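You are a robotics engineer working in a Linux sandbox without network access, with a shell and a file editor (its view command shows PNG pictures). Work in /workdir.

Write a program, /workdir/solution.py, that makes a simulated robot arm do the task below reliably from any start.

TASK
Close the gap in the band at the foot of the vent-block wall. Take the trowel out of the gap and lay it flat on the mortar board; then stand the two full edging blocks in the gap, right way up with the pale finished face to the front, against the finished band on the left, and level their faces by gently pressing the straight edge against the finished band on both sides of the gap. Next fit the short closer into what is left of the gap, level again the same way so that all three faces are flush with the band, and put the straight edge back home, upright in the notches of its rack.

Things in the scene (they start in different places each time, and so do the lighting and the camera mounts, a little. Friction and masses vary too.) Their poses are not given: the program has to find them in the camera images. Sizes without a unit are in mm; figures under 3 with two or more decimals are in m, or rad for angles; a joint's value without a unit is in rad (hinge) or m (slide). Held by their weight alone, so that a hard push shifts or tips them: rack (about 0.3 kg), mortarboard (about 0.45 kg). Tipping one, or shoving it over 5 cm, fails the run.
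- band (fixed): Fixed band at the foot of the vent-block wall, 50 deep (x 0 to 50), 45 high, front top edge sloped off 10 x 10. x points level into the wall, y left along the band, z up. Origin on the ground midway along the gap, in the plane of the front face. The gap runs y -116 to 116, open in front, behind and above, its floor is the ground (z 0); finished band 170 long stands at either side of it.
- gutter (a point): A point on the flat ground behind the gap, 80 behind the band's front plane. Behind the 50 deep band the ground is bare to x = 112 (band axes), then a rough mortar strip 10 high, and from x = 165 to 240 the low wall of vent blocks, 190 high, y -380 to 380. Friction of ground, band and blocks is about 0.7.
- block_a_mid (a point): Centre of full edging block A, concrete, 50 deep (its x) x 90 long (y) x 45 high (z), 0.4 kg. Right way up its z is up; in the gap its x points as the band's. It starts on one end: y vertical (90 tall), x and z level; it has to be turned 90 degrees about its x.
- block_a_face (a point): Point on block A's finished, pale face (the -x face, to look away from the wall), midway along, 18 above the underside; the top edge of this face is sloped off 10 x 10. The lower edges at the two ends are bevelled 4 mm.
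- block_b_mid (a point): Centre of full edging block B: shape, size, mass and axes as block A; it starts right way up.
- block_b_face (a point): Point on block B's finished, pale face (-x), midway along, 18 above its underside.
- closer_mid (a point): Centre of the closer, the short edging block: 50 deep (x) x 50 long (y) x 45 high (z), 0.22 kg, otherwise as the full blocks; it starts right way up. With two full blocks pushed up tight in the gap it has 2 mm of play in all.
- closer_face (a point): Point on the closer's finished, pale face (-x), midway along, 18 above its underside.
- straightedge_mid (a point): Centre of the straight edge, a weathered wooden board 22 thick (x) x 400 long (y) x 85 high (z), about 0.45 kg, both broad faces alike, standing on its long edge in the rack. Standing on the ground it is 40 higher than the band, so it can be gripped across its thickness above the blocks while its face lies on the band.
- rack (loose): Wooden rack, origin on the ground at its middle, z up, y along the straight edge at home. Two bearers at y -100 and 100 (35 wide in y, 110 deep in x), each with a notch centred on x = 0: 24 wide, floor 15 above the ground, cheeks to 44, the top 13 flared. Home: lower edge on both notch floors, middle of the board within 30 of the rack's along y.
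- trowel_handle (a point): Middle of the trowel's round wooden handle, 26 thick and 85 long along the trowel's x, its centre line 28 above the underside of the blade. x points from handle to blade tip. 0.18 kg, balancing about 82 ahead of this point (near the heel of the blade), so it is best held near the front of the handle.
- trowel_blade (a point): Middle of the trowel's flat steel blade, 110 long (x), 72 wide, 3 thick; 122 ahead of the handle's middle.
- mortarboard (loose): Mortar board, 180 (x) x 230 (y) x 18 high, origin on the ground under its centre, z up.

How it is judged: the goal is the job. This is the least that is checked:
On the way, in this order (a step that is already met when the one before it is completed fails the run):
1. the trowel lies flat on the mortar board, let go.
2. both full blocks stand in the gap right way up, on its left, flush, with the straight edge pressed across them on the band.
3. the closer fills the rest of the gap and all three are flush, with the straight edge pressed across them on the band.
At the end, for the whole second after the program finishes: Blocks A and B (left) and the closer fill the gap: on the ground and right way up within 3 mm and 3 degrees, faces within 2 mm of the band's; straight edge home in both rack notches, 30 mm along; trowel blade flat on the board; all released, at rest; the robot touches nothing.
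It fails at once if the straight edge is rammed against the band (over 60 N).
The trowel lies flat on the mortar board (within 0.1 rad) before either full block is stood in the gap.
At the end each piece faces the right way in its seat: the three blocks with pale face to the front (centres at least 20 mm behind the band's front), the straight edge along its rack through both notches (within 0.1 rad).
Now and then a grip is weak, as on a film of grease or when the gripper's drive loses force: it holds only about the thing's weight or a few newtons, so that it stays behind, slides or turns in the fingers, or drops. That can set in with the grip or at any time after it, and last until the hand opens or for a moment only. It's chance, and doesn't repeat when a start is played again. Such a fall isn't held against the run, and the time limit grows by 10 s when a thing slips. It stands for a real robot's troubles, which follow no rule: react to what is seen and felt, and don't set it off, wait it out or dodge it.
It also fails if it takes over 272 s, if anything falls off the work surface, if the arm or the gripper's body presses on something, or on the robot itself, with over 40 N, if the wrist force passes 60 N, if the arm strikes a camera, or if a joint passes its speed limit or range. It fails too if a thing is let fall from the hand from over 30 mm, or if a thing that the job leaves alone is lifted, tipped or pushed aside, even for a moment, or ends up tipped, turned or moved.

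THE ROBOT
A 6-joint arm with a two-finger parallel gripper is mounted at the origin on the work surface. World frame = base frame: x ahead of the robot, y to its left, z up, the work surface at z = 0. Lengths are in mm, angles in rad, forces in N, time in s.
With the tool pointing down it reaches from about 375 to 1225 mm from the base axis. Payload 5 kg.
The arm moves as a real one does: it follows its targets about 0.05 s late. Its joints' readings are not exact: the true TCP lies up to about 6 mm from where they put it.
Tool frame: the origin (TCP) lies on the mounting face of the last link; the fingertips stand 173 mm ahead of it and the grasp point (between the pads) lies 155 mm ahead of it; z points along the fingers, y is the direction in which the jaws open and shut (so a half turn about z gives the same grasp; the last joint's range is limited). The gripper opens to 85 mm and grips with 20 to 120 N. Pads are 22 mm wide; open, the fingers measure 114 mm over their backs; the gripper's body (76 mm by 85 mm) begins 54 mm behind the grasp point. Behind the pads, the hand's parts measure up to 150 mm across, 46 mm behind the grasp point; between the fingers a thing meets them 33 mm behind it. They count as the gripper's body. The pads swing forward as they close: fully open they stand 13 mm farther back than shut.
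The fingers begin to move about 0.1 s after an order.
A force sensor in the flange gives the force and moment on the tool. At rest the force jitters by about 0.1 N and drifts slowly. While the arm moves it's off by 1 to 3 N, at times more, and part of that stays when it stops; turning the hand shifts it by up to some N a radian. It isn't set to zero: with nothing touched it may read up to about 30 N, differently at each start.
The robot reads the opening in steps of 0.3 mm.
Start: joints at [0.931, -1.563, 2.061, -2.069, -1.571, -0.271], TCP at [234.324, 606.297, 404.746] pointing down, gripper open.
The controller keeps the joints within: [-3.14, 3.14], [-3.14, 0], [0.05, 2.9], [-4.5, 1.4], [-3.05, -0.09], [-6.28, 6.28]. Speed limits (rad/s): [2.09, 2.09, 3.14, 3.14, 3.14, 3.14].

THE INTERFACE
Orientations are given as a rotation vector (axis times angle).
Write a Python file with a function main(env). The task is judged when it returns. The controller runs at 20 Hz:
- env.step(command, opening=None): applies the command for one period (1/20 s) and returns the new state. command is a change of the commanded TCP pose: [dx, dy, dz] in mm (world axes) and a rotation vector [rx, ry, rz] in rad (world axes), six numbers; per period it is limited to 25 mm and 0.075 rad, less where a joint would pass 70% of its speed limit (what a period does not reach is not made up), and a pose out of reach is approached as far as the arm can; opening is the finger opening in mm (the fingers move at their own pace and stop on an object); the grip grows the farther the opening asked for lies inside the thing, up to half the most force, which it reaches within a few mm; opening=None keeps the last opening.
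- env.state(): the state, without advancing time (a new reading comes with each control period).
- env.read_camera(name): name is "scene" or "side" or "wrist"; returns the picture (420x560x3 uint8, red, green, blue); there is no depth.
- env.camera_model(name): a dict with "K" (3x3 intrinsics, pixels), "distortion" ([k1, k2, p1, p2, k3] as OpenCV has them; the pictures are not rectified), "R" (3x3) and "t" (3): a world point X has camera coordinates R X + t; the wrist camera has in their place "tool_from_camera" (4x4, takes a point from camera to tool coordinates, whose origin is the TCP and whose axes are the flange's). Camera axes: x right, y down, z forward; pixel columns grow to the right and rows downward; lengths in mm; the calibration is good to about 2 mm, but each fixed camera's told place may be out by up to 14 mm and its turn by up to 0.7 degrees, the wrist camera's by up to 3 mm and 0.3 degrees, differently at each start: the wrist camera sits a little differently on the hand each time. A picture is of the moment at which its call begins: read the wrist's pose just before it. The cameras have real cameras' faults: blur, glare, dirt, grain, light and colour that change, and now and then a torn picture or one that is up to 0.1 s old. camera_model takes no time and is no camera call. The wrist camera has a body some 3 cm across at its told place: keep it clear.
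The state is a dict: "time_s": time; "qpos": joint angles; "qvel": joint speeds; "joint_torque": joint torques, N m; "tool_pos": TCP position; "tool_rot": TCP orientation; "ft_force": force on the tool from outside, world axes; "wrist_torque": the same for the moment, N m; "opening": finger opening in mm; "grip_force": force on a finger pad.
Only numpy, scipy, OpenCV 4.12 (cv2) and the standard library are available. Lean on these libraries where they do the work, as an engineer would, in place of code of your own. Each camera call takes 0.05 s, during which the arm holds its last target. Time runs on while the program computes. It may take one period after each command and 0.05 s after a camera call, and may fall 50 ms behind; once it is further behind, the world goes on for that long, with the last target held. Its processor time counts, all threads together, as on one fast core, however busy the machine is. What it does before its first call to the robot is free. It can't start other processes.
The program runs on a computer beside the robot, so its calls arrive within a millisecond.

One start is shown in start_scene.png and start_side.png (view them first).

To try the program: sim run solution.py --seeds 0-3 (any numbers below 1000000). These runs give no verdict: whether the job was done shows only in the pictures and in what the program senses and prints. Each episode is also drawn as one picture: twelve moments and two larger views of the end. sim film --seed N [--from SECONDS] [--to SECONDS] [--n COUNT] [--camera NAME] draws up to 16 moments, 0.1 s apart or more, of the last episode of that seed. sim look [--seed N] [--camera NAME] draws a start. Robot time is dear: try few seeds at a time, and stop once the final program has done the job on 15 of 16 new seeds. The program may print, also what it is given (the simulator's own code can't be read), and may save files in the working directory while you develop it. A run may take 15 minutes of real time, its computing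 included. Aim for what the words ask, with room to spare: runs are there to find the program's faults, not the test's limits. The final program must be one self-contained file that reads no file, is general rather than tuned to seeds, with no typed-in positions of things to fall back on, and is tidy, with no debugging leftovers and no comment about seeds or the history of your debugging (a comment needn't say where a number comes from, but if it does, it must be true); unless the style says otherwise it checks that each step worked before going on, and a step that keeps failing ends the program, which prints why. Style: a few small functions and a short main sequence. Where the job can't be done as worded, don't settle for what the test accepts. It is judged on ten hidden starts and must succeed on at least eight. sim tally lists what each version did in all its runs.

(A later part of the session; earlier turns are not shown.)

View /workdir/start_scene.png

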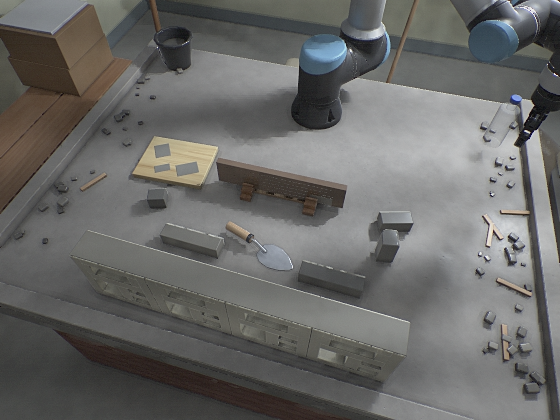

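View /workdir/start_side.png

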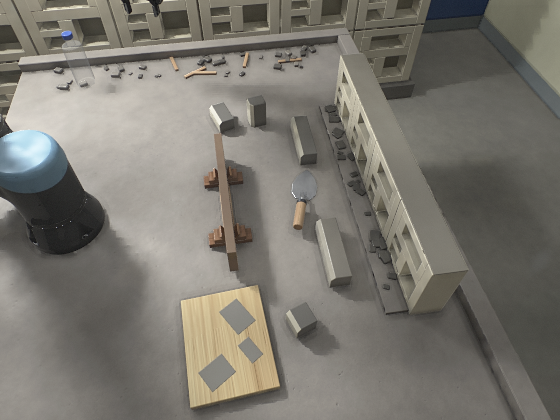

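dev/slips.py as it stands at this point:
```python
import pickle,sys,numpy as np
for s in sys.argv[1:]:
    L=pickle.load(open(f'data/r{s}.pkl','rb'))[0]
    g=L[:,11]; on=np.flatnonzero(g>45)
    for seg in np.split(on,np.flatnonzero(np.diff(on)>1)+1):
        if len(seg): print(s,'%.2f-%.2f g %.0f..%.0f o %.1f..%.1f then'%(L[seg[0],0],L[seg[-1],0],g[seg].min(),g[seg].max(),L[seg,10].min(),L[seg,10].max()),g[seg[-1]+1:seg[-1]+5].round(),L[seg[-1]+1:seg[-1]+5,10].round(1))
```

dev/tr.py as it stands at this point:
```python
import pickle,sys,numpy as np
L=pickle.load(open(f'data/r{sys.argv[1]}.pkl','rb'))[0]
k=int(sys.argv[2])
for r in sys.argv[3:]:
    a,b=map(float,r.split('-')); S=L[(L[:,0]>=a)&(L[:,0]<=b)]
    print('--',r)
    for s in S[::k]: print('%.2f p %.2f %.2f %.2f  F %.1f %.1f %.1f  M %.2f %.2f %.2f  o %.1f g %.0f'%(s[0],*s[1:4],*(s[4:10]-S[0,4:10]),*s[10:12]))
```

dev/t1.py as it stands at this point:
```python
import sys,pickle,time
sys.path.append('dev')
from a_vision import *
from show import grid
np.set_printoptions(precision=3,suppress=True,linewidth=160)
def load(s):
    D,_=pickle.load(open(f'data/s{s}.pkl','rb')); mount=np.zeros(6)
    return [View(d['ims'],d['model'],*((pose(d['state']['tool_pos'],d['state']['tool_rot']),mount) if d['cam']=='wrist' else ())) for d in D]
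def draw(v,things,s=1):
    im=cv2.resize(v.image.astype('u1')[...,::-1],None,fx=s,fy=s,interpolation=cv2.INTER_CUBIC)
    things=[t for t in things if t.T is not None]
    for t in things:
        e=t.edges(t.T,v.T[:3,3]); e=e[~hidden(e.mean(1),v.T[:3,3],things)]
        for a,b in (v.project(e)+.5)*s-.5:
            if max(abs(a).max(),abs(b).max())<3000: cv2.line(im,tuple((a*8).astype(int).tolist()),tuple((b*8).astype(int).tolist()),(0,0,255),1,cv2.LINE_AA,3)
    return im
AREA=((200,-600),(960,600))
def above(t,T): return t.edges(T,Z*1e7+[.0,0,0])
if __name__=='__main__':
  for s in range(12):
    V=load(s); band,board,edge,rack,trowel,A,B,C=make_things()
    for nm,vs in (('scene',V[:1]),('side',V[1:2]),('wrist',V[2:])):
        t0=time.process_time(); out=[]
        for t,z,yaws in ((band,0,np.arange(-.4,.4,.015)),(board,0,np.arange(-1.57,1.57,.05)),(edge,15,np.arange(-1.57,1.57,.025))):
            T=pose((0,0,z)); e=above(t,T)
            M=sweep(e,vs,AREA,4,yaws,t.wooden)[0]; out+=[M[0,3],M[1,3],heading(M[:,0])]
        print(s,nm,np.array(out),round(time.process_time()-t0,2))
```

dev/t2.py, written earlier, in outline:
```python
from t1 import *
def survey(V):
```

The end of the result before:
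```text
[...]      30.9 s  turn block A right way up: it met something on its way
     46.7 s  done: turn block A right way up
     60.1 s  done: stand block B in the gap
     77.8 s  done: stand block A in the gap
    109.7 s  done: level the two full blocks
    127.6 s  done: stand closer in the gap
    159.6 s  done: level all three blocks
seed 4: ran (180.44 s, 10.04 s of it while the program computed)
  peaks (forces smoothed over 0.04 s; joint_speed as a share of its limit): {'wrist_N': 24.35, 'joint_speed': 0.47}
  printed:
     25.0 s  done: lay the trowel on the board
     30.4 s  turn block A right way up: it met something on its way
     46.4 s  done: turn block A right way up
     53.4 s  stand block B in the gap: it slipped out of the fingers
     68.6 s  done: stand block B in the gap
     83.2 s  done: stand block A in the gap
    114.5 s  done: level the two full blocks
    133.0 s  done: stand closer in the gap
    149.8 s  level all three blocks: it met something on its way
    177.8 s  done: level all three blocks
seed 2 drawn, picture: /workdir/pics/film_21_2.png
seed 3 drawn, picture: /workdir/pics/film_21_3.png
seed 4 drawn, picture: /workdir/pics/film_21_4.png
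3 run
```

```bash
cd /workdir; python3 dev/slips.py 2 3 4; cat data/r4.txt; grep -E "gap|off |mount" data/r2.txt data/r3.txt; python3 dev/tr.py 2 1 30.6-31.3;  python3 dev/tr.py 4 2 149.0-153
cat > dev/ov.py <<'E'
import sys,pickle; sys.path.append('dev')
from t1 import *
L,VS,F=pickle.load(open(f'data/r{sys.argv[1]}.pkl','rb'))
def getview(n):
    png,model,tool,T,t=VS[n]; v=View([cv2.imdecode(png,1)],model,tool,None if tool is None else np.zeros(6)); v.T=T; return v
if __name__=='__main__':
    out=[]
    for a in sys.argv[2:]:
        t,label,ns,Ts=min(F,key=lambda f:abs(f[0]-float(a))); th=make_things()
        for x,T in zip(th,Ts): x.T=T
        v=getview([n for n in ns if VS[n][2] is not None][-1]); print(t,label)
        crop=lambda im: im[60:800,380:1000]
        out+=[crop(draw(v,[],2)),crop(draw(v,th,2))]
    cv2.imwrite('m0.png',grid(out,4))
E
grep look_at_gap data/r3.txt | awk '{print $1}' | head -4 | xargs python3 dev/ov.py 3
```

View /workdir/m0.png

```text
2 16.26-23.50 g 59..60 o 24.2..24.2 then [0. 0. 0. 0.] [29.9 37.3 43.5 44.1]
2 37.39-42.60 g 62..64 o 49.2..49.2 then [0. 0. 0. 0.] [54.9 62.3 68.5 69.1]
2 52.17-58.81 g 62..66 o 49.0..49.2 then [0. 0. 0. 0.] [54.9 62.3 68.3 68.8]
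2 66.98-73.74 g 63..65 o 49.0..49.0 then [0. 0. 0. 0.] [54.9 62.3 68.3 68.8]
2 80.92-102.72 g 59..63 o 21.2..21.5 then [0. 0. 0. 0.] [27.2 34.5 40.8 41.3]
2 114.35-125.06 g 62..64 o 48.7..48.7 then [0. 0. 0. 0.] [54.4 61.7 68.  68.5]
2 132.19-153.94 g 58..62 o 21.2..21.5 then [0. 0. 0. 0.] [27.2 34.5 40.8 41.3]
3 16.64-23.98 g 59..60 o 24.2..24.2 then [0. 0. 0. 0.] [29.9 37.3 43.5 44.1]
3 37.82-42.97 g 61..65 o 49.2..49.2 then [0. 0. 0. 0.] [54.9 62.3 68.5 69.1]
3 52.34-58.49 g 62..64 o 49.0..49.0 then [0. 0. 0. 0.] [54.9 62.3 68.3 68.8]
3 66.84-76.19 g 62..65 o 49.0..49.2 then [0. 0. 0. 0.] [54.9 62.3 68.3 68.8]
3 83.33-104.83 g 59..63 o 21.2..21.5 then [0. 0. 0. 0.] [27.2 34.5 40.8 41.3]
3 116.48-126.03 g 62..64 o 48.7..48.7 then [0. 0. 0. 0.] [54.4 61.7 68.  68.5]
3 133.20-154.70 g 59..63 o 21.2..21.5 then [0. 0. 0. 0.] [27.2 34.5 40.8 41.3]
4 16.15-23.40 g 59..60 o 24.2..24.2 then [0. 0. 0. 0.] [29.9 37.3 43.5 44.1]
4 37.23-42.55 g 62..64 o 49.2..49.2 then [0. 0. 0. 0.] [54.9 62.3 68.5 69.1]
4 52.71-53.07 g 62..63 o 49.0..49.2 then [36. 28. 20. 15.] [49.5 49.5 49.5 49.5]
4 60.25-66.97 g 62..66 o 49.0..49.2 then [0. 0. 0. 0.] [54.9 62.3 68.3 68.8]
4 75.01-81.58 g 63..65 o 49.0..49.0 then [0. 0. 0. 0.] [54.9 62.3 68.3 68.8]
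4 88.81-90.61 g 46..59 o 21.2..21.5 then [36. 66. 66. 66.] [21.5 21.2 21.2 21.2]
4 90.71-109.66 g 66..70 o 21.2..21.2 then [0. 0. 0. 0.] [27.2 34.5 40.8 41.1]
4 121.13-131.43 g 62..64 o 48.7..48.7 then [0. 0. 0. 0.] [54.4 61.7 68.  68.5]
4 138.52-151.37 g 58..63 o 21.2..21.5 then [0. 0. 0. 0.] [27.2 34.5 40.8 41.3]
4 156.91-172.96 g 59..61 o 21.2..21.5 then [0. 0. 0. 0.] [27.2 34.5 40.8 41.1]
  11.4 survey from 0.0 mount [ 1.068  1.012 -3.312 -0.001 -0.004  0.02 ]
        band [647.8   4.8   0. ] yaw -0.044 up [0. 0. 1.]
        mortar board [ 409.6 -381.8    0. ] yaw 0.032 up [0. 0. 1.]
        straight edge [440.1 -19.7  15. ] yaw 0.004 up [0. 0. 1.]
        rack [440.5 -26.2   0. ] yaw 0.010 up [0. 0. 1.]
        trowel [602.  -60.3   0. ] yaw 1.155 up [0. 0. 1.]
        block A [549.7 327.8  45. ] yaw -0.388 up [0. 1. 0.]
        block B [440.  371.6  22.5] yaw 0.562 up [0. 0. 1.]
        closer [ 552.3 -364.5   22.5] yaw 0.160 up [0. 0. 1.]
  14.2 locate from 12.9 trowel [601.9 -60.6   0. ] yaw 1.155 up [0. 0. 1.] score 45.2 share 0.57 next 4.6
  16.2 grip from 15.8 24.2 F 59 d [-0.9   0.22  1.21  0.15  0.13  0.  ] band-frame [-33.1 -42.1  30. ] yaw -0.373
  23.3 touch from 21.9 [-0. -0. -1.] True band-frame [-215.5 -469.8   47.2] yaw 0.075
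  25.9 locate from 25.6 trowel [ 414.  -483.4   18. ] yaw 1.613 up [0. 0. 1.] score 16.3 share 0.56 next 2.8
  30.3 touch from 28.9 [-0. -0. -1.] True band-frame [ 0.1 -0.  17. ] yaw 0.044
  30.3 feel_ground from 25.9 1.00099513460367
  30.4 recover from 30.4 
  34.9 locate from 34.5 block A [548.7 327.3  45. ] yaw -0.370 up [0. 1. 0.] score 44.4 share 0.67 next 31.8
  37.3 grip from 36.9 49.2 F 62 d [-0.39 -0.33  3.83  0.6  -0.02  0.06] band-frame [-114.6  312.8   73.2] yaw -0.326
  42.5 touch from 41.2 [-0. -0. -1.] True band-frame [-84.  345.4  27.2] yaw -0.326
  47.3 locate from 47.0 block A [569.7 326.9  22.5] yaw -0.367 up [0. 0. 1.] score 30.2 share 0.69 next 16.7
  50.7 locate from 50.3 block B [439.8 370.2  22.5] yaw 0.558 up [0. 0. 1.] score 46.8 share 0.65 next 28.1
  52.8 grip from 52.4 49.2 F 63 d [-0.25 -0.19  6.12 -0.06  0.31  0.  ] band-frame [-223.4  356.2   27.8] yaw 0.601
  53.8 recover from 53.4 
  58.2 locate from 57.2 block B [438.4 369.   22.5] yaw 0.559 up [0. 0. 1.] score 32.8 share 0.71 next 21.1
  60.4 grip from 60.0 49.2 F 62 d [-1.13  0.22  6.16 -0.12  0.45 -0.01] band-frame [-224.7  354.9   27.8] yaw 0.602
  66.2 touch from 65.1 [0. 1. 0.] True band-frame [18.7 70.1 31.3] yaw -0.000
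  66.9 touch from 66.2 [-0. -0. -1.] True band-frame [19.2 70.  27.6] yaw -0.000
  69.2 look_at_gap from 67.3 [647.3   4.    0. ] yaw -0.044 up [0. 0. 1.] | block B [-4.451 -0.124  0.008] 0.68
  69.4 locate from 69.2 block B [671.   73.9  22.5] yaw -0.036 up [0. 0. 1.] score 17.5 share 0.68 next 11.8 off [-4.439 -0.12   0.008]
  73.2 locate from 72.7 block A [569.7 327.   22.5] yaw -0.366 up [0. 0. 1.] score 59.4 share 0.68 next 33.5
  75.1 grip from 74.7 49.0 F 64 d [ 0.26 -0.36  3.87  0.01  0.02  0.02] band-frame [-91.5 319.3  27.8] yaw -0.322
  80.8 touch from 79.7 [0. 1. 0.] True band-frame [ 18.7 -18.5  31.2] yaw -0.000
  81.5 touch from 80.8 [-0. -0. -1.] True band-frame [ 19.1 -18.6  27.8] yaw -0.000
  83.8 look_at_gap from 81.9 [647.6   5.3   0. ] yaw -0.044 up [0. 0. 1.] | block A [-5.197 -1.525  0.008] 0.65
  83.9 locate from 83.8 block A [666.5 -16.1  22.5] yaw -0.036 up [0. 0. 1.] score 16.5 share 0.65 next 10.5 off [-5.179 -1.523  0.008]
  87.1 look_at_edge from 83.9 True [439.3 -22.6  15. ] yaw 0.004 up [0. 0. 1.] rack [439.2 -26.6   0. ] yaw 0.002 up [0. 0. 1.] score 48.3 share 0.75 next 0.0
  88.9 grip from 88.5 21.5 F 59 d [ 0.32  0.2   0.9   0.03 -0.07 -0.1 ] band-frame [-206.8  -37.    79.1] yaw 0.048
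  95.4 touch from 94.7 [-0. -0. -1.] True band-frame [-29.9   0.   67.4] yaw 0.000
  99.2 press from 95.6 band-frame [-10.9   0.3  70.1] yaw -0.002
 102.5 touch from 101.8 [-0. -0. -1.] True band-frame [-116.8  -32.6   67.6] yaw 0.048
 109.6 touch from 106.9 [-0. -0. -1.] True band-frame [-207.   -37.1   82.7] yaw 0.048
 113.3 look_at_edge from 110.0 True [439.8 -22.6  15. ] yaw 0.008 up [0. 0. 1.] rack [439.3 -26.2   0. ] yaw 0.003 up [0. 0. 1.] score 50.5 share 0.76 next 0.0
 115.2 look_at_gap from 113.3 [647.3   5.9   0. ] yaw -0.044 up [0. 0. 1.] | block B [ 0.187 -2.295 -0.001] 0.60 | block A [ 0.249 -2.011  0.   ] 0.65
 119.4 locate from 119.0 closer [ 551.  -366.3   22.5] yaw 0.164 up [0. 0. 1.] score 30.7 share 0.57 next 20.5
 121.2 grip from 120.8 48.7 F 64 d [ 1.73  0.66  5.87  0.15 -0.22 -0.  ] band-frame [ -79.7 -376.3   39.9] yaw 0.208
 130.7 touch from 126.6 [-0. -0. -1.] False band-frame [ 18.9 -91.2  43.5] yaw -0.000
 131.3 touch from 130.7 [-0. -0. -1.] True band-frame [ 19.1 -91.3  39.9] yaw -0.000
 133.7 look_at_gap from 131.7 [647.6   5.    0. ] yaw -0.045 up [0. 0. 1.] | closer [-5.365 -0.771  0.003] 0.62
 133.7 locate from 133.7 closer [663.2 -86.6  22.5] yaw -0.042 up [0. 0. 1.] score 10.6 share 0.62 next 8.8 off [-5.355 -0.761  0.003]
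 136.8 look_at_edge from 133.7 True [439.8 -22.5  15. ] yaw 0.009 up [0. 0. 1.] rack [439.3 -26.    0. ] yaw 0.003 up [0. 0. 1.] score 50.4 share 0.76 next 0.0
 138.6 grip from 138.2 21.5 F 58 d [-1.15 -0.14  1.81  0.05  0.19 -0.15] band-frame [-206.3  -36.7   79.1] yaw 0.053
 145.5 touch from 144.4 [-0. -0. -1.] True band-frame [-30.    0.   63.7] yaw 0.000
 149.3 press from 145.6 band-frame [-10.8   0.3  66.3] yaw 0.001
 151.3 touch from 150.7 [-0. -0. -1.] True band-frame [-34.6  -0.   63.6] yaw 0.001
 151.7 recover from 149.8 
 155.1 look_at_edge from 151.7 False [614.1   7.3   0. ] yaw -0.044 up [0. 0. 1.] rack [441.7 -25.8   0. ] yaw 0.004 up [0. 0. 1.] score 59.7 share 0.82 next 0.0
 157.0 grip from 156.6 21.5 F 59 d [ 0.04 -0.07  0.78  0.   -0.06 -0.01] band-frame [-33.5   0.9  64. ] yaw 0.001
 159.0 touch from 157.9 [-0. -0. -1.] True band-frame [-30.1   0.   64. ] yaw 0.000
 162.8 press from 159.1 band-frame [-10.7   0.3  66.7] yaw -0.000
 166.5 touch from 165.5 [-0. -0. -1.] True band-frame [-114.4  -35.6   64.2] yaw 0.048
 172.9 touch from 171.0 [-0. -0. -1.] True band-frame [-205.4  -39.9   94.3] yaw 0.048
 176.6 look_at_edge from 173.3 True [440.9 -26.5  15. ] yaw 0.007 up [0. 0. 1.] rack [440.2 -26.3   0. ] yaw 0.004 up [0. 0. 1.] score 53.4 share 0.79 next 0.0
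 178.4 look_at_gap from 176.6 [647.5   5.1   0. ] yaw -0.044 up [0. 0. 1.] | block B [-0.356 -1.882  0.009] 0.63 | block A [ 0.054 -1.322 -0.001] 0.55 | closer [-0.19  -0.334  0.005] 0.63
data/r2.txt:  12.0 survey from 0.0 mount [ 0.932 -2.375 -3.248 -0.004 -0.007  0.015]
data/r2.txt:  61.1 look_at_gap from 59.1 [630.4  -8.9   0. ] yaw -0.042 up [0. 0. 1.] | block B [-4.708 -0.464 -0.005] 0.76
data/r2.txt:  61.2 locate from 61.1 block B [653.6  60.7  22.5] yaw -0.047 up [0. 0. 1.] score 20.7 share 0.76 next 13.7 off [-4.707 -0.464 -0.005]
data/r2.txt:  76.0 look_at_gap from 74.0 [630.5  -8.2   0. ] yaw -0.044 up [0. 0. 1.] | block A [-5.331 -1.246 -0.   ] 0.73
data/r2.txt:  76.1 locate from 76.0 block A [649.3 -29.3  22.5] yaw -0.044 up [0. 0. 1.] score 19.9 share 0.73 next 13.2 off [-5.327 -1.254 -0.   ]
data/r2.txt: 108.3 look_at_gap from 106.4 [630.7  -7.4   0. ] yaw -0.044 up [0. 0. 1.] | block B [-0.969 -2.077 -0.   ] 0.68 | block A [-0.588 -1.86   0.005] 0.75
data/r2.txt: 127.3 look_at_gap from 125.4 [630.5  -8.6   0. ] yaw -0.043 up [0. 0. 1.] | closer [-5.152 -0.192 -0.009] 0.71
data/r2.txt: 127.4 locate from 127.3 closer [646.4 -99.5  22.5] yaw -0.053 up [0. 0. 1.] score 13.4 share 0.71 next 12.6 off [-5.153 -0.198 -0.009]
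data/r2.txt: 159.5 look_at_gap from 157.6 [630.6  -7.9   0. ] yaw -0.043 up [0. 0. 1.] | block B [-0.786 -1.77  -0.001] 0.61 | block A [-0.6   -1.328  0.005] 0.68 | closer [-0.737 -0.278 -0.004] 0.69
data/r3.txt:  11.9 survey from 0.0 mount [ 0.499  0.24  -0.3   -0.    -0.002  0.019]
data/r3.txt:  60.8 look_at_gap from 58.8 [625.8 -12.7   0. ] yaw 0.017 up [0. 0. 1.] | block B [-4.564 -0.159  0.014] 0.67
data/r3.txt:  60.9 locate from 60.8 block B [644.9  58.5  22.5] yaw 0.031 up [0. 0. 1.] score 17.5 share 0.67 next 12.8 off [-4.577 -0.161  0.014]
data/r3.txt:  78.4 look_at_gap from 76.5 [625.6 -11.7   0. ] yaw 0.017 up [0. 0. 1.] | block A [-4.976 -1.191  0.005] 0.63
data/r3.txt:  78.5 locate from 78.4 block A [646.  -31.5  22.5] yaw 0.022 up [0. 0. 1.] score 16.3 share 0.64 next 9.2 off [-4.954 -1.183  0.005]
data/r3.txt: 110.4 look_at_gap from 108.6 [625.5 -10.8   0. ] yaw 0.017 up [0. 0. 1.] | block B [-0.045 -2.34  -0.   ] 0.58 | block A [ 0.523 -1.934 -0.002] 0.75
data/r3.txt: 128.2 look_at_gap from 126.3 [625.5 -11.9   0. ] yaw 0.016 up [0. 0. 1.] | closer [-5.372 -0.806 -0.004] 0.66
data/r3.txt: 128.3 locate from 128.2 closer [ 646.6 -102.4   22.5] yaw 0.011 up [0. 0. 1.] score 12.0 share 0.66 next 8.0 off [-5.395 -0.803 -0.006]
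data/r3.txt: 160.2 look_at_gap from 158.3 [625.6 -11.6   0. ] yaw 0.017 up [0. 0. 1.] | block B [ 0.037 -1.726 -0.008] 0.61 | block A [ 0.469 -1.659 -0.001] 0.68 | closer [-0.528 -0.738  0.003] 0.69
-- 30.6-31.3
30.62 p 630.92 -8.57 172.85  F 0.0 0.0 0.0  M 0.00 0.00 0.00  o 0.0 g 0
30.68 p 630.67 -8.54 174.84  F -0.1 0.2 -0.7  M -0.01 0.03 0.01  o 0.0 g 0
30.73 p 630.57 -8.53 180.72  F 0.7 0.2 -0.6  M -0.00 0.02 0.00  o 0.0 g 0
30.77 p 630.59 -8.54 190.18  F 0.0 -0.3 -0.5  M -0.00 -0.01 0.01  o 0.0 g 0
30.82 p 630.67 -8.55 202.52  F 0.0 -0.6 0.7  M -0.00 -0.02 -0.00  o 0.0 g 0
30.88 p 630.77 -8.57 216.82  F 0.4 -0.5 0.5  M -0.00 -0.04 0.01  o 0.0 g 0
30.93 p 630.87 -8.57 232.10  F 0.3 -0.7 1.7  M -0.00 -0.05 0.01  o 0.0 g 0
30.98 p 630.96 -8.58 247.27  F 0.0 -0.4 1.9  M 0.00 -0.05 -0.01  o 0.0 g 0
31.02 p 631.04 -8.58 261.31  F 0.2 -0.4 2.2  M -0.01 -0.06 0.02  o 0.0 g 0
31.07 p 631.11 -8.58 273.27  F 0.8 0.0 2.4  M -0.01 -0.06 0.01  o 0.0 g 0
31.12 p 631.17 -8.58 282.31  F 0.3 -0.3 2.5  M -0.01 -0.04 0.01  o 0.0 g 0
31.18 p 631.22 -8.59 287.82  F 0.5 -0.3 3.5  M -0.00 -0.06 -0.00  o 0.0 g 0
31.23 p 631.06 -8.41 289.84  F 1.3 -0.7 2.4  M -0.06 -0.07 0.00  o 0.0 g 0
31.27 p 630.12 -7.42 290.01  F 1.7 -0.9 1.1  M -0.11 -0.10 0.01  o 0.0 g 0
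-- 149.0-153
149.02 p 637.47 5.65 220.35  F 0.0 0.0 0.0  M 0.00 0.00 0.00  o 21.2 g 60
149.12 p 637.46 5.65 220.35  F 0.3 -0.2 0.0  M -0.01 -0.08 -0.01  o 21.2 g 60
149.22 p 637.46 5.65 220.34  F 0.3 0.1 0.2  M -0.00 -0.02 -0.01  o 21.2 g 60
149.32 p 637.42 5.64 220.36  F 2.4 -0.2 -2.4  M -0.03 -0.66 -0.02  o 21.2 g 60
149.42 p 636.93 5.59 220.57  F 13.8 -0.1 -5.7  M 0.05 -4.05 -0.01  o 21.2 g 59
149.52 p 635.35 5.56 221.23  F 16.9 -0.5 -4.8  M -0.02 -4.97 -0.03  o 21.2 g 60
149.62 p 632.12 5.71 221.29  F 17.1 0.7 -5.6  M 0.02 -4.93 -0.01  o 21.2 g 60
149.72 p 632.26 5.84 221.15  F 16.4 -0.1 -5.8  M 0.00 -4.82 -0.02  o 21.2 g 60
149.82 p 635.41 5.55 221.35  F 17.2 -0.4 -4.6  M -0.05 -5.11 -0.03  o 21.2 g 60
149.92 p 634.93 5.50 221.31  F 16.4 -0.4 -4.7  M -0.03 -4.92 -0.03  o 21.2 g 60
150.02 p 633.00 5.65 221.28  F 16.6 -0.3 -5.1  M -0.02 -4.92 -0.02  o 21.2 g 60
150.12 p 630.12 5.79 221.28  F 17.2 0.1 -5.1  M 0.01 -4.93 -0.01  o 21.2 g 60
150.22 p 626.59 5.96 221.29  F 17.0 -0.4 -5.0  M -0.01 -4.92 -0.03  o 21.2 g 60
150.32 p 622.77 6.14 221.28  F 17.2 -0.0 -5.0  M -0.01 -4.90 -0.02  o 21.2 g 60
150.42 p 619.09 6.31 221.28  F 17.3 -0.0 -5.1  M -0.01 -4.89 -0.01  o 21.2 g 60
150.52 p 615.94 6.46 221.28  F 16.9 -0.3 -4.5  M -0.01 -4.89 -0.02  o 21.2 g 60
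150.62 p 613.66 6.56 221.27  F 17.1 -0.5 -4.4  M -0.01 -4.87 -0.02  o 21.2 g 60
150.72 p 612.49 6.61 221.27  F 17.3 -0.6 -4.5  M -0.02 -4.88 -0.01  o 21.2 g 60
150.82 p 612.34 6.61 221.29  F 17.5 -0.4 -4.8  M -0.02 -4.93 -0.02  o 21.2 g 60
150.92 p 612.37 6.60 221.29  F 17.2 -0.6 -4.7  M -0.02 -4.92 -0.01  o 21.2 g 60
151.02 p 612.41 6.59 220.48  F 17.2 -0.1 -4.7  M -0.01 -4.92 -0.01  o 21.2 g 60
151.12 p 612.38 6.60 218.81  F 17.0 0.0 -4.6  M -0.01 -4.90 -0.02  o 21.2 g 60
151.22 p 612.59 6.56 217.57  F 11.1 1.6 18.5  M 0.45 -3.30 -0.04  o 21.5 g 63
151.32 p 612.77 6.52 217.71  F 17.0 -1.0 -0.3  M -0.06 -5.33 -0.03  o 21.5 g 60
151.42 p 612.64 6.53 217.59  F 16.5 -0.8 0.4  M -0.01 -4.87 -0.03  o 27.2 g 0
151.52 p 612.63 6.53 217.56  F 16.6 -0.7 0.4  M -0.03 -4.89 -0.02  o 40.8 g 0
151.62 p 612.62 6.53 217.56  F 16.5 -0.8 0.2  M -0.01 -4.89 -0.03  o 41.6 g 0
151.72 p 612.56 6.54 217.89  F 16.2 -0.2 -0.7  M -0.00 -4.87 -0.02  o 41.6 g 0
151.82 p 612.36 6.55 225.11  F 16.2 0.4 -1.5  M 0.02 -4.86 -0.01  o 41.6 g 0
151.92 p 612.46 6.54 243.19  F 15.7 0.8 0.2  M 0.01 -4.88 -0.02  o 41.6 g 0
152.02 p 612.66 6.52 265.36  F 16.5 -0.2 1.2  M -0.00 -4.91 -0.03  o 41.6 g 0
152.12 p 612.82 6.51 282.98  F 17.7 -0.1 1.8  M 0.02 -4.93 -0.01  o 41.6 g 0
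152.22 p 612.76 6.14 289.85  F 17.5 0.3 0.4  M 0.10 -4.93 -0.02  o 41.6 g 0
152.32 p 611.05 -0.48 295.15  F 16.4 1.8 -1.6  M 0.23 -4.89 -0.02  o 47.3 g 0
152.42 p 607.67 -17.74 310.16  F 17.6 1.2 -0.9  M 0.17 -4.94 -0.01  o 62.0 g 0
152.52 p 602.89 -42.86 332.45  F 16.7 1.2 -0.6  M 0.11 -4.91 -0.02  o 75.9 g 0
152.62 p 597.42 -71.38 357.86  F 15.7 -0.3 -0.4  M -0.01 -4.90 -0.02  o 84.9 g 0
152.72 p 592.20 -98.37 381.93  F 17.0 -0.8 1.4  M -0.08 -4.90 -0.02  o 84.9 g 0
152.82 p 588.16 -119.16 400.48  F 16.5 -1.0 1.5  M -0.15 -4.88 -0.01  o 84.9 g 0
152.92 p 586.05 -130.16 410.28  F 16.5 -0.9 1.8  M -0.19 -4.86 -0.02  o 84.9 g 0
60.7917 gap
78.3917 gap
110.3667 gap
128.2417 gap
```

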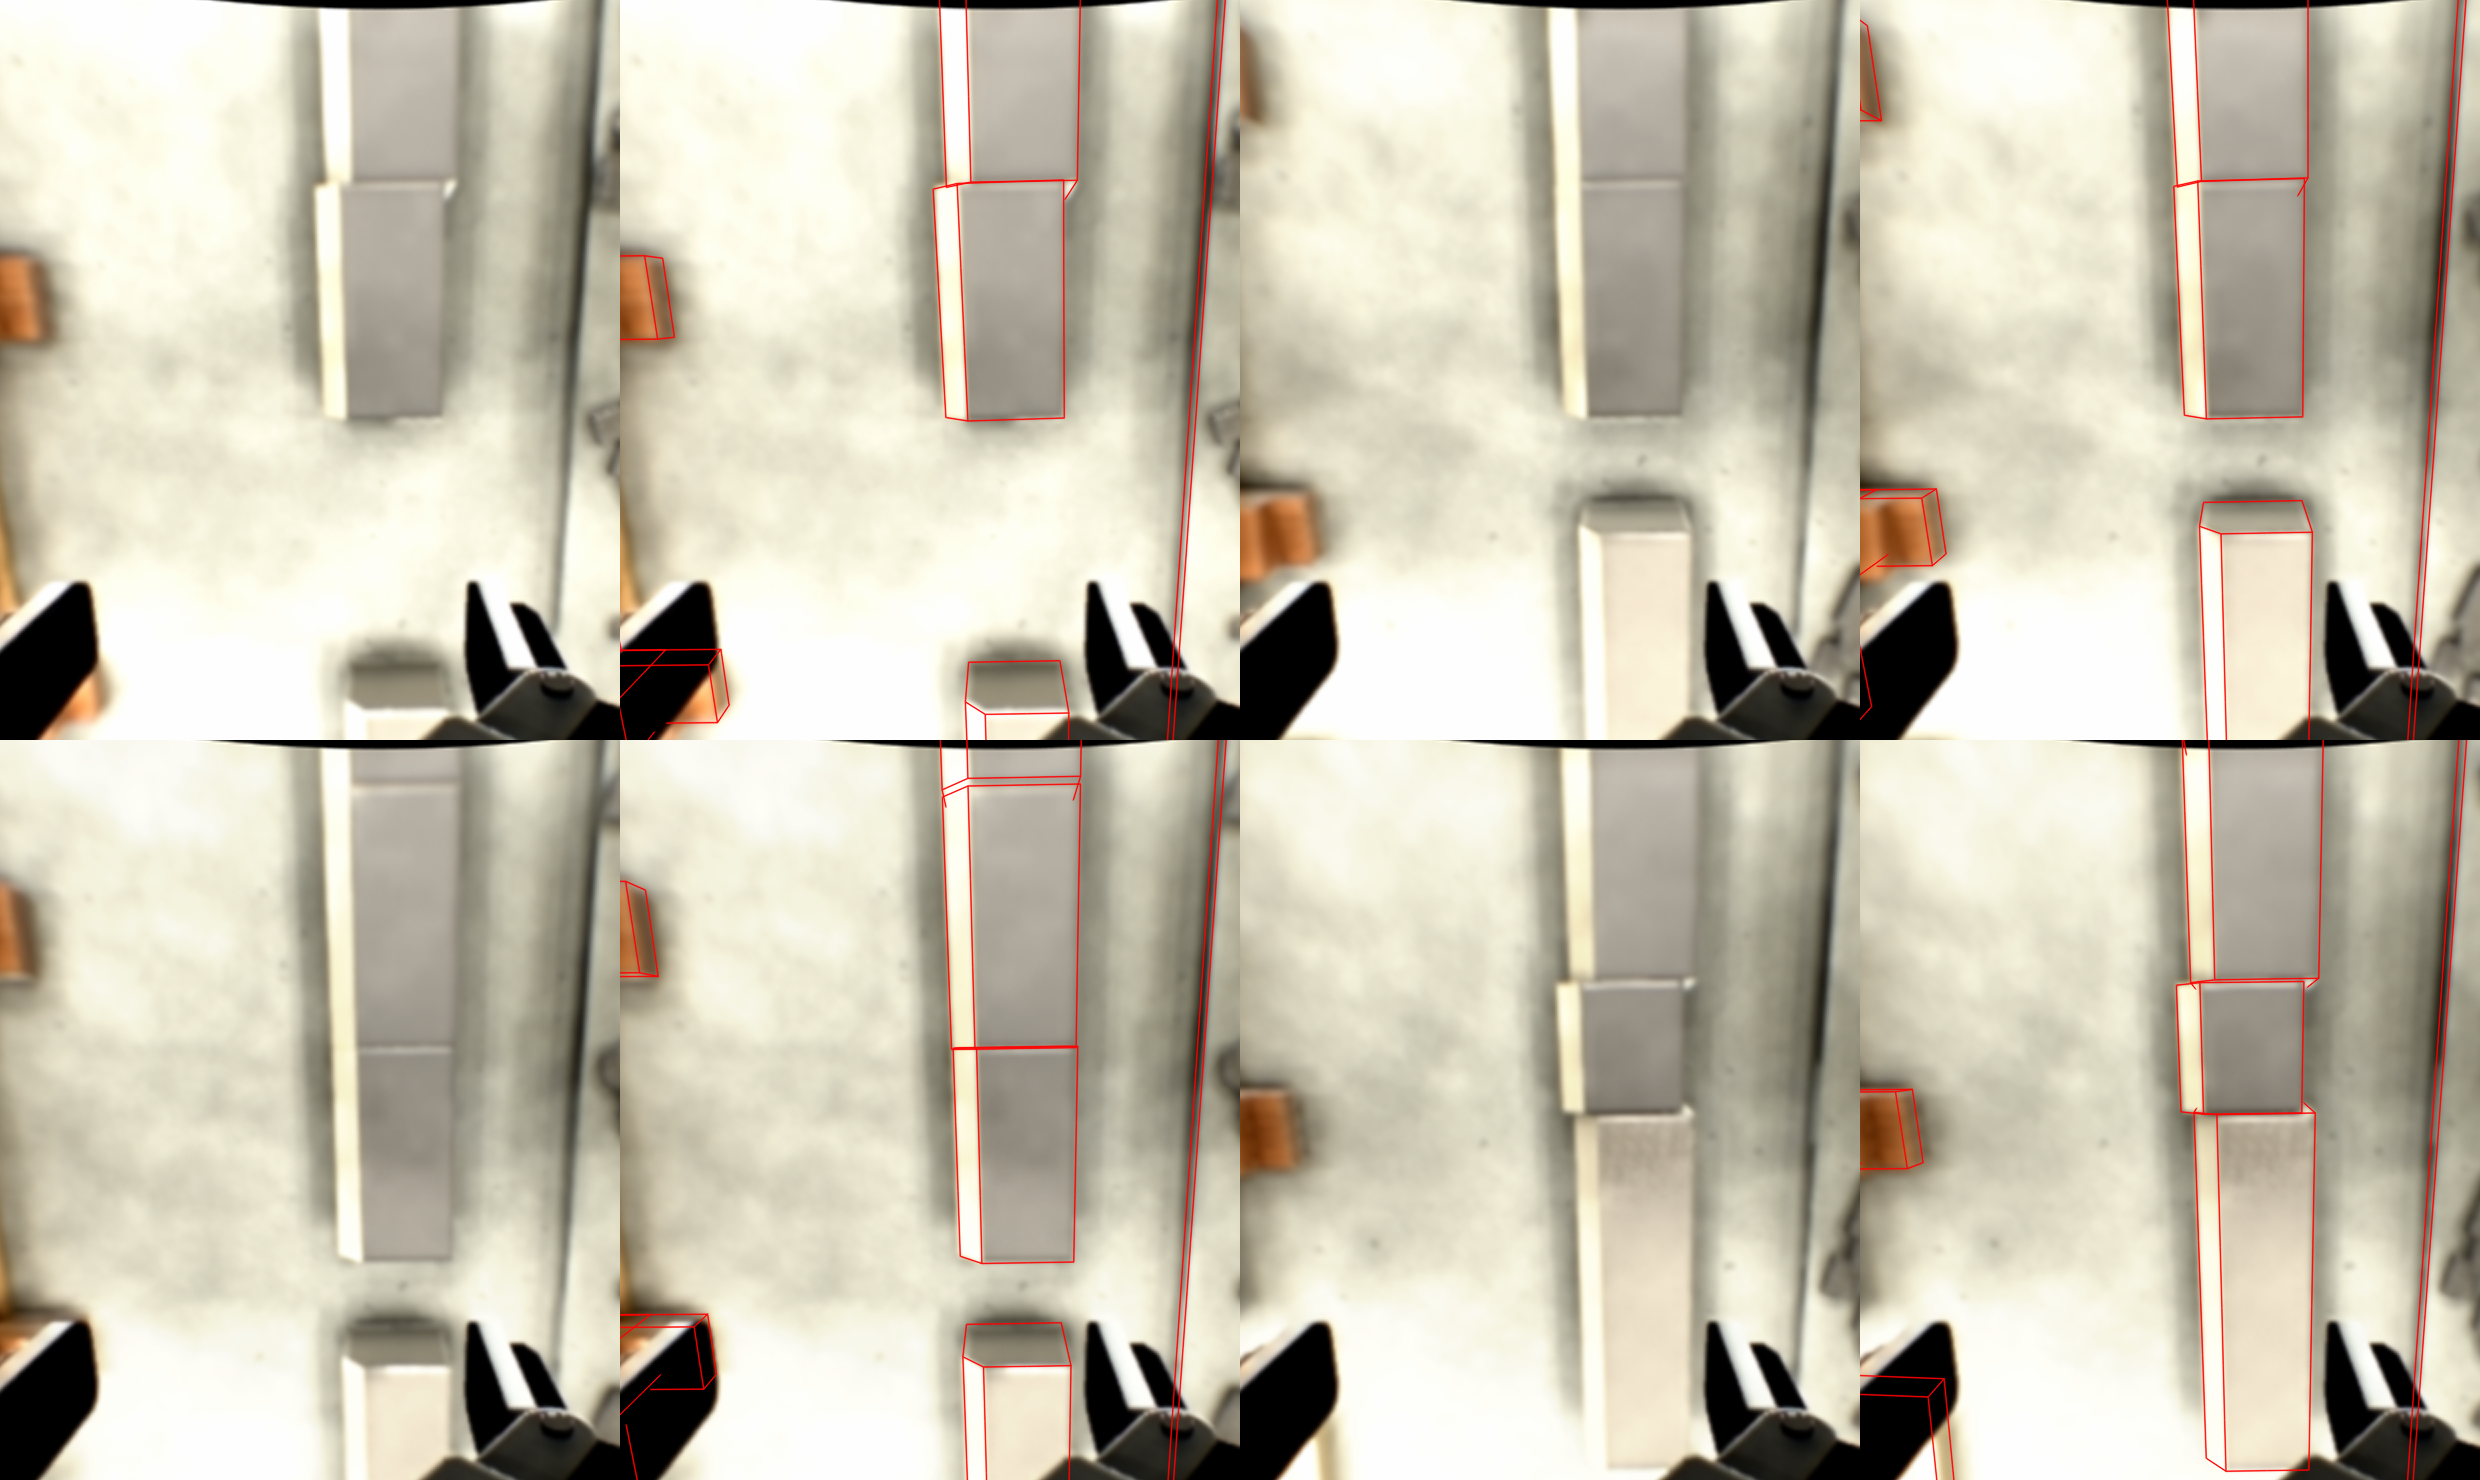

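```bash
cd /workdir; cat > dev/t3.py <<'E'
from t2 import *
def faces(t):
    h=np.abs(t.points).max(0); ys=np.linspace(-1,1,5)*(h[1]-9)
    return {'cham':(box([-20],ys,[17.5]),np.array([-.707,0,.707])),'face':(box([-25],ys,[-12,3]),-X),'top':(box([-6,14],ys,[22.5]),Z),'back':(box([25],ys,[-12,12]),X),'bot':(box([-12,12],ys,[-22.5]),-Z),
      'e+':(box([-12,12],[h[1]],[-10,8]),Y),'e-':(box([-12,12],[-h[1]],[-10,8]),-Y)}
for s in map(int,sys.argv[1:]):
    V=load(s); th=survey(V)
    for t in th[5:]:
        for i,v in enumerate(V):
            o=[]
            for k,(P,n) in faces(t).items():
                P=apply(t.T,P); d=v.T[:3,3]-P[0]
                px=v.project(P)[None]
                if d@(t.T[:3,:3]@n)/np.linalg.norm(d)>.3 and sample(v.usable,px).all():
                    c=sample(v.image,px)[0].mean(0); o.append(f"{k} {c.mean():.0f}/{100*np.log((c[0]+c[1])/2/c[2]):.0f}")
            if len(o)>1 and i!=0: print(s,t.name[-1],i,' | '.join(o))
E
OMP_NUM_THREADS=1 python3 dev/t3.py 0 1 3 5 6 7 9
```

```text
0 A 1 back 98/7 | e- 133/5
0 B 1 cham 184/10 | face 145/10 | top 178/2 | e- 101/6
0 B 2 cham 255/0 | top 255/0
0 r 1 cham 201/10 | top 141/4 | e- 96/6
0 r 4 cham 255/0 | top 255/0
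0 r 5 cham 255/0 | top 255/0 | e+ 250/4
1 A 1 cham 107/11 | face 129/8 | top 85/4 | e+ 147/4
1 A 3 cham 115/20 | top 87/6 | e+ 190/8
1 B 1 top 139/3 | e- 65/5
1 B 2 cham 224/14 | top 229/4
1 r 1 cham 168/9 | top 151/2 | e- 81/6
1 r 4 cham 230/15 | top 182/5
1 r 5 cham 185/19 | top 158/7 | e+ 131/9
3 A 1 cham 110/20 | top 69/18 | e+ 116/14
3 B 1 cham 139/22 | face 119/21 | top 134/14 | e- 70/18
3 B 2 cham 221/13 | top 134/11
3 r 1 cham 145/24 | top 100/15 | e- 69/20
3 r 4 cham 233/22 | top 128/12
3 r 5 cham 255/0 | top 179/10 | e+ 106/15
5 A 1 top 104/10 | back 179/5 | e+ 207/5
5 B 1 cham 204/11 | face 149/11 | top 220/4 | e- 98/9
5 B 2 cham 189/25 | top 201/15
5 r 1 cham 250/3 | top 199/4 | e- 96/9
5 r 4 cham 255/0 | top 169/16
5 r 5 cham 255/0 | face 158/27 | e+ 145/19
6 A 1 cham 164/11 | top 83/7 | e+ 149/4
6 B 1 cham 158/9 | face 137/9 | top 107/5 | e- 79/6
6 B 2 cham 255/0 | top 154/8
6 r 1 cham 234/6 | top 139/3 | e- 80/7
6 r 4 cham 255/0 | top 156/7
6 r 5 cham 255/0 | top 157/7 | e+ 113/11
7 A 1 top 115/6 | back 137/6 | e+ 196/3
7 B 1 cham 221/8 | face 175/10 | top 176/4 | e- 114/6
7 B 2 cham 255/-0 | top 182/-8
7 r 1 cham 245/5 | top 187/4 | e- 130/6
7 r 4 cham 255/-0 | top 162/-10
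7 r 5 cham 255/-0 | e+ 130/-10
9 A 1 cham 130/6 | face 127/6 | top 82/2 | e+ 144/2
9 A 3 cham 194/12 | top 139/6
9 B 1 cham 166/7 | top 133/2 | e- 81/1
9 B 2 cham 231/5 | top 173/7
9 r 1 cham 184/4 | top 151/1 | e- 103/-1
9 r 4 cham 237/9 | top 170/8
```

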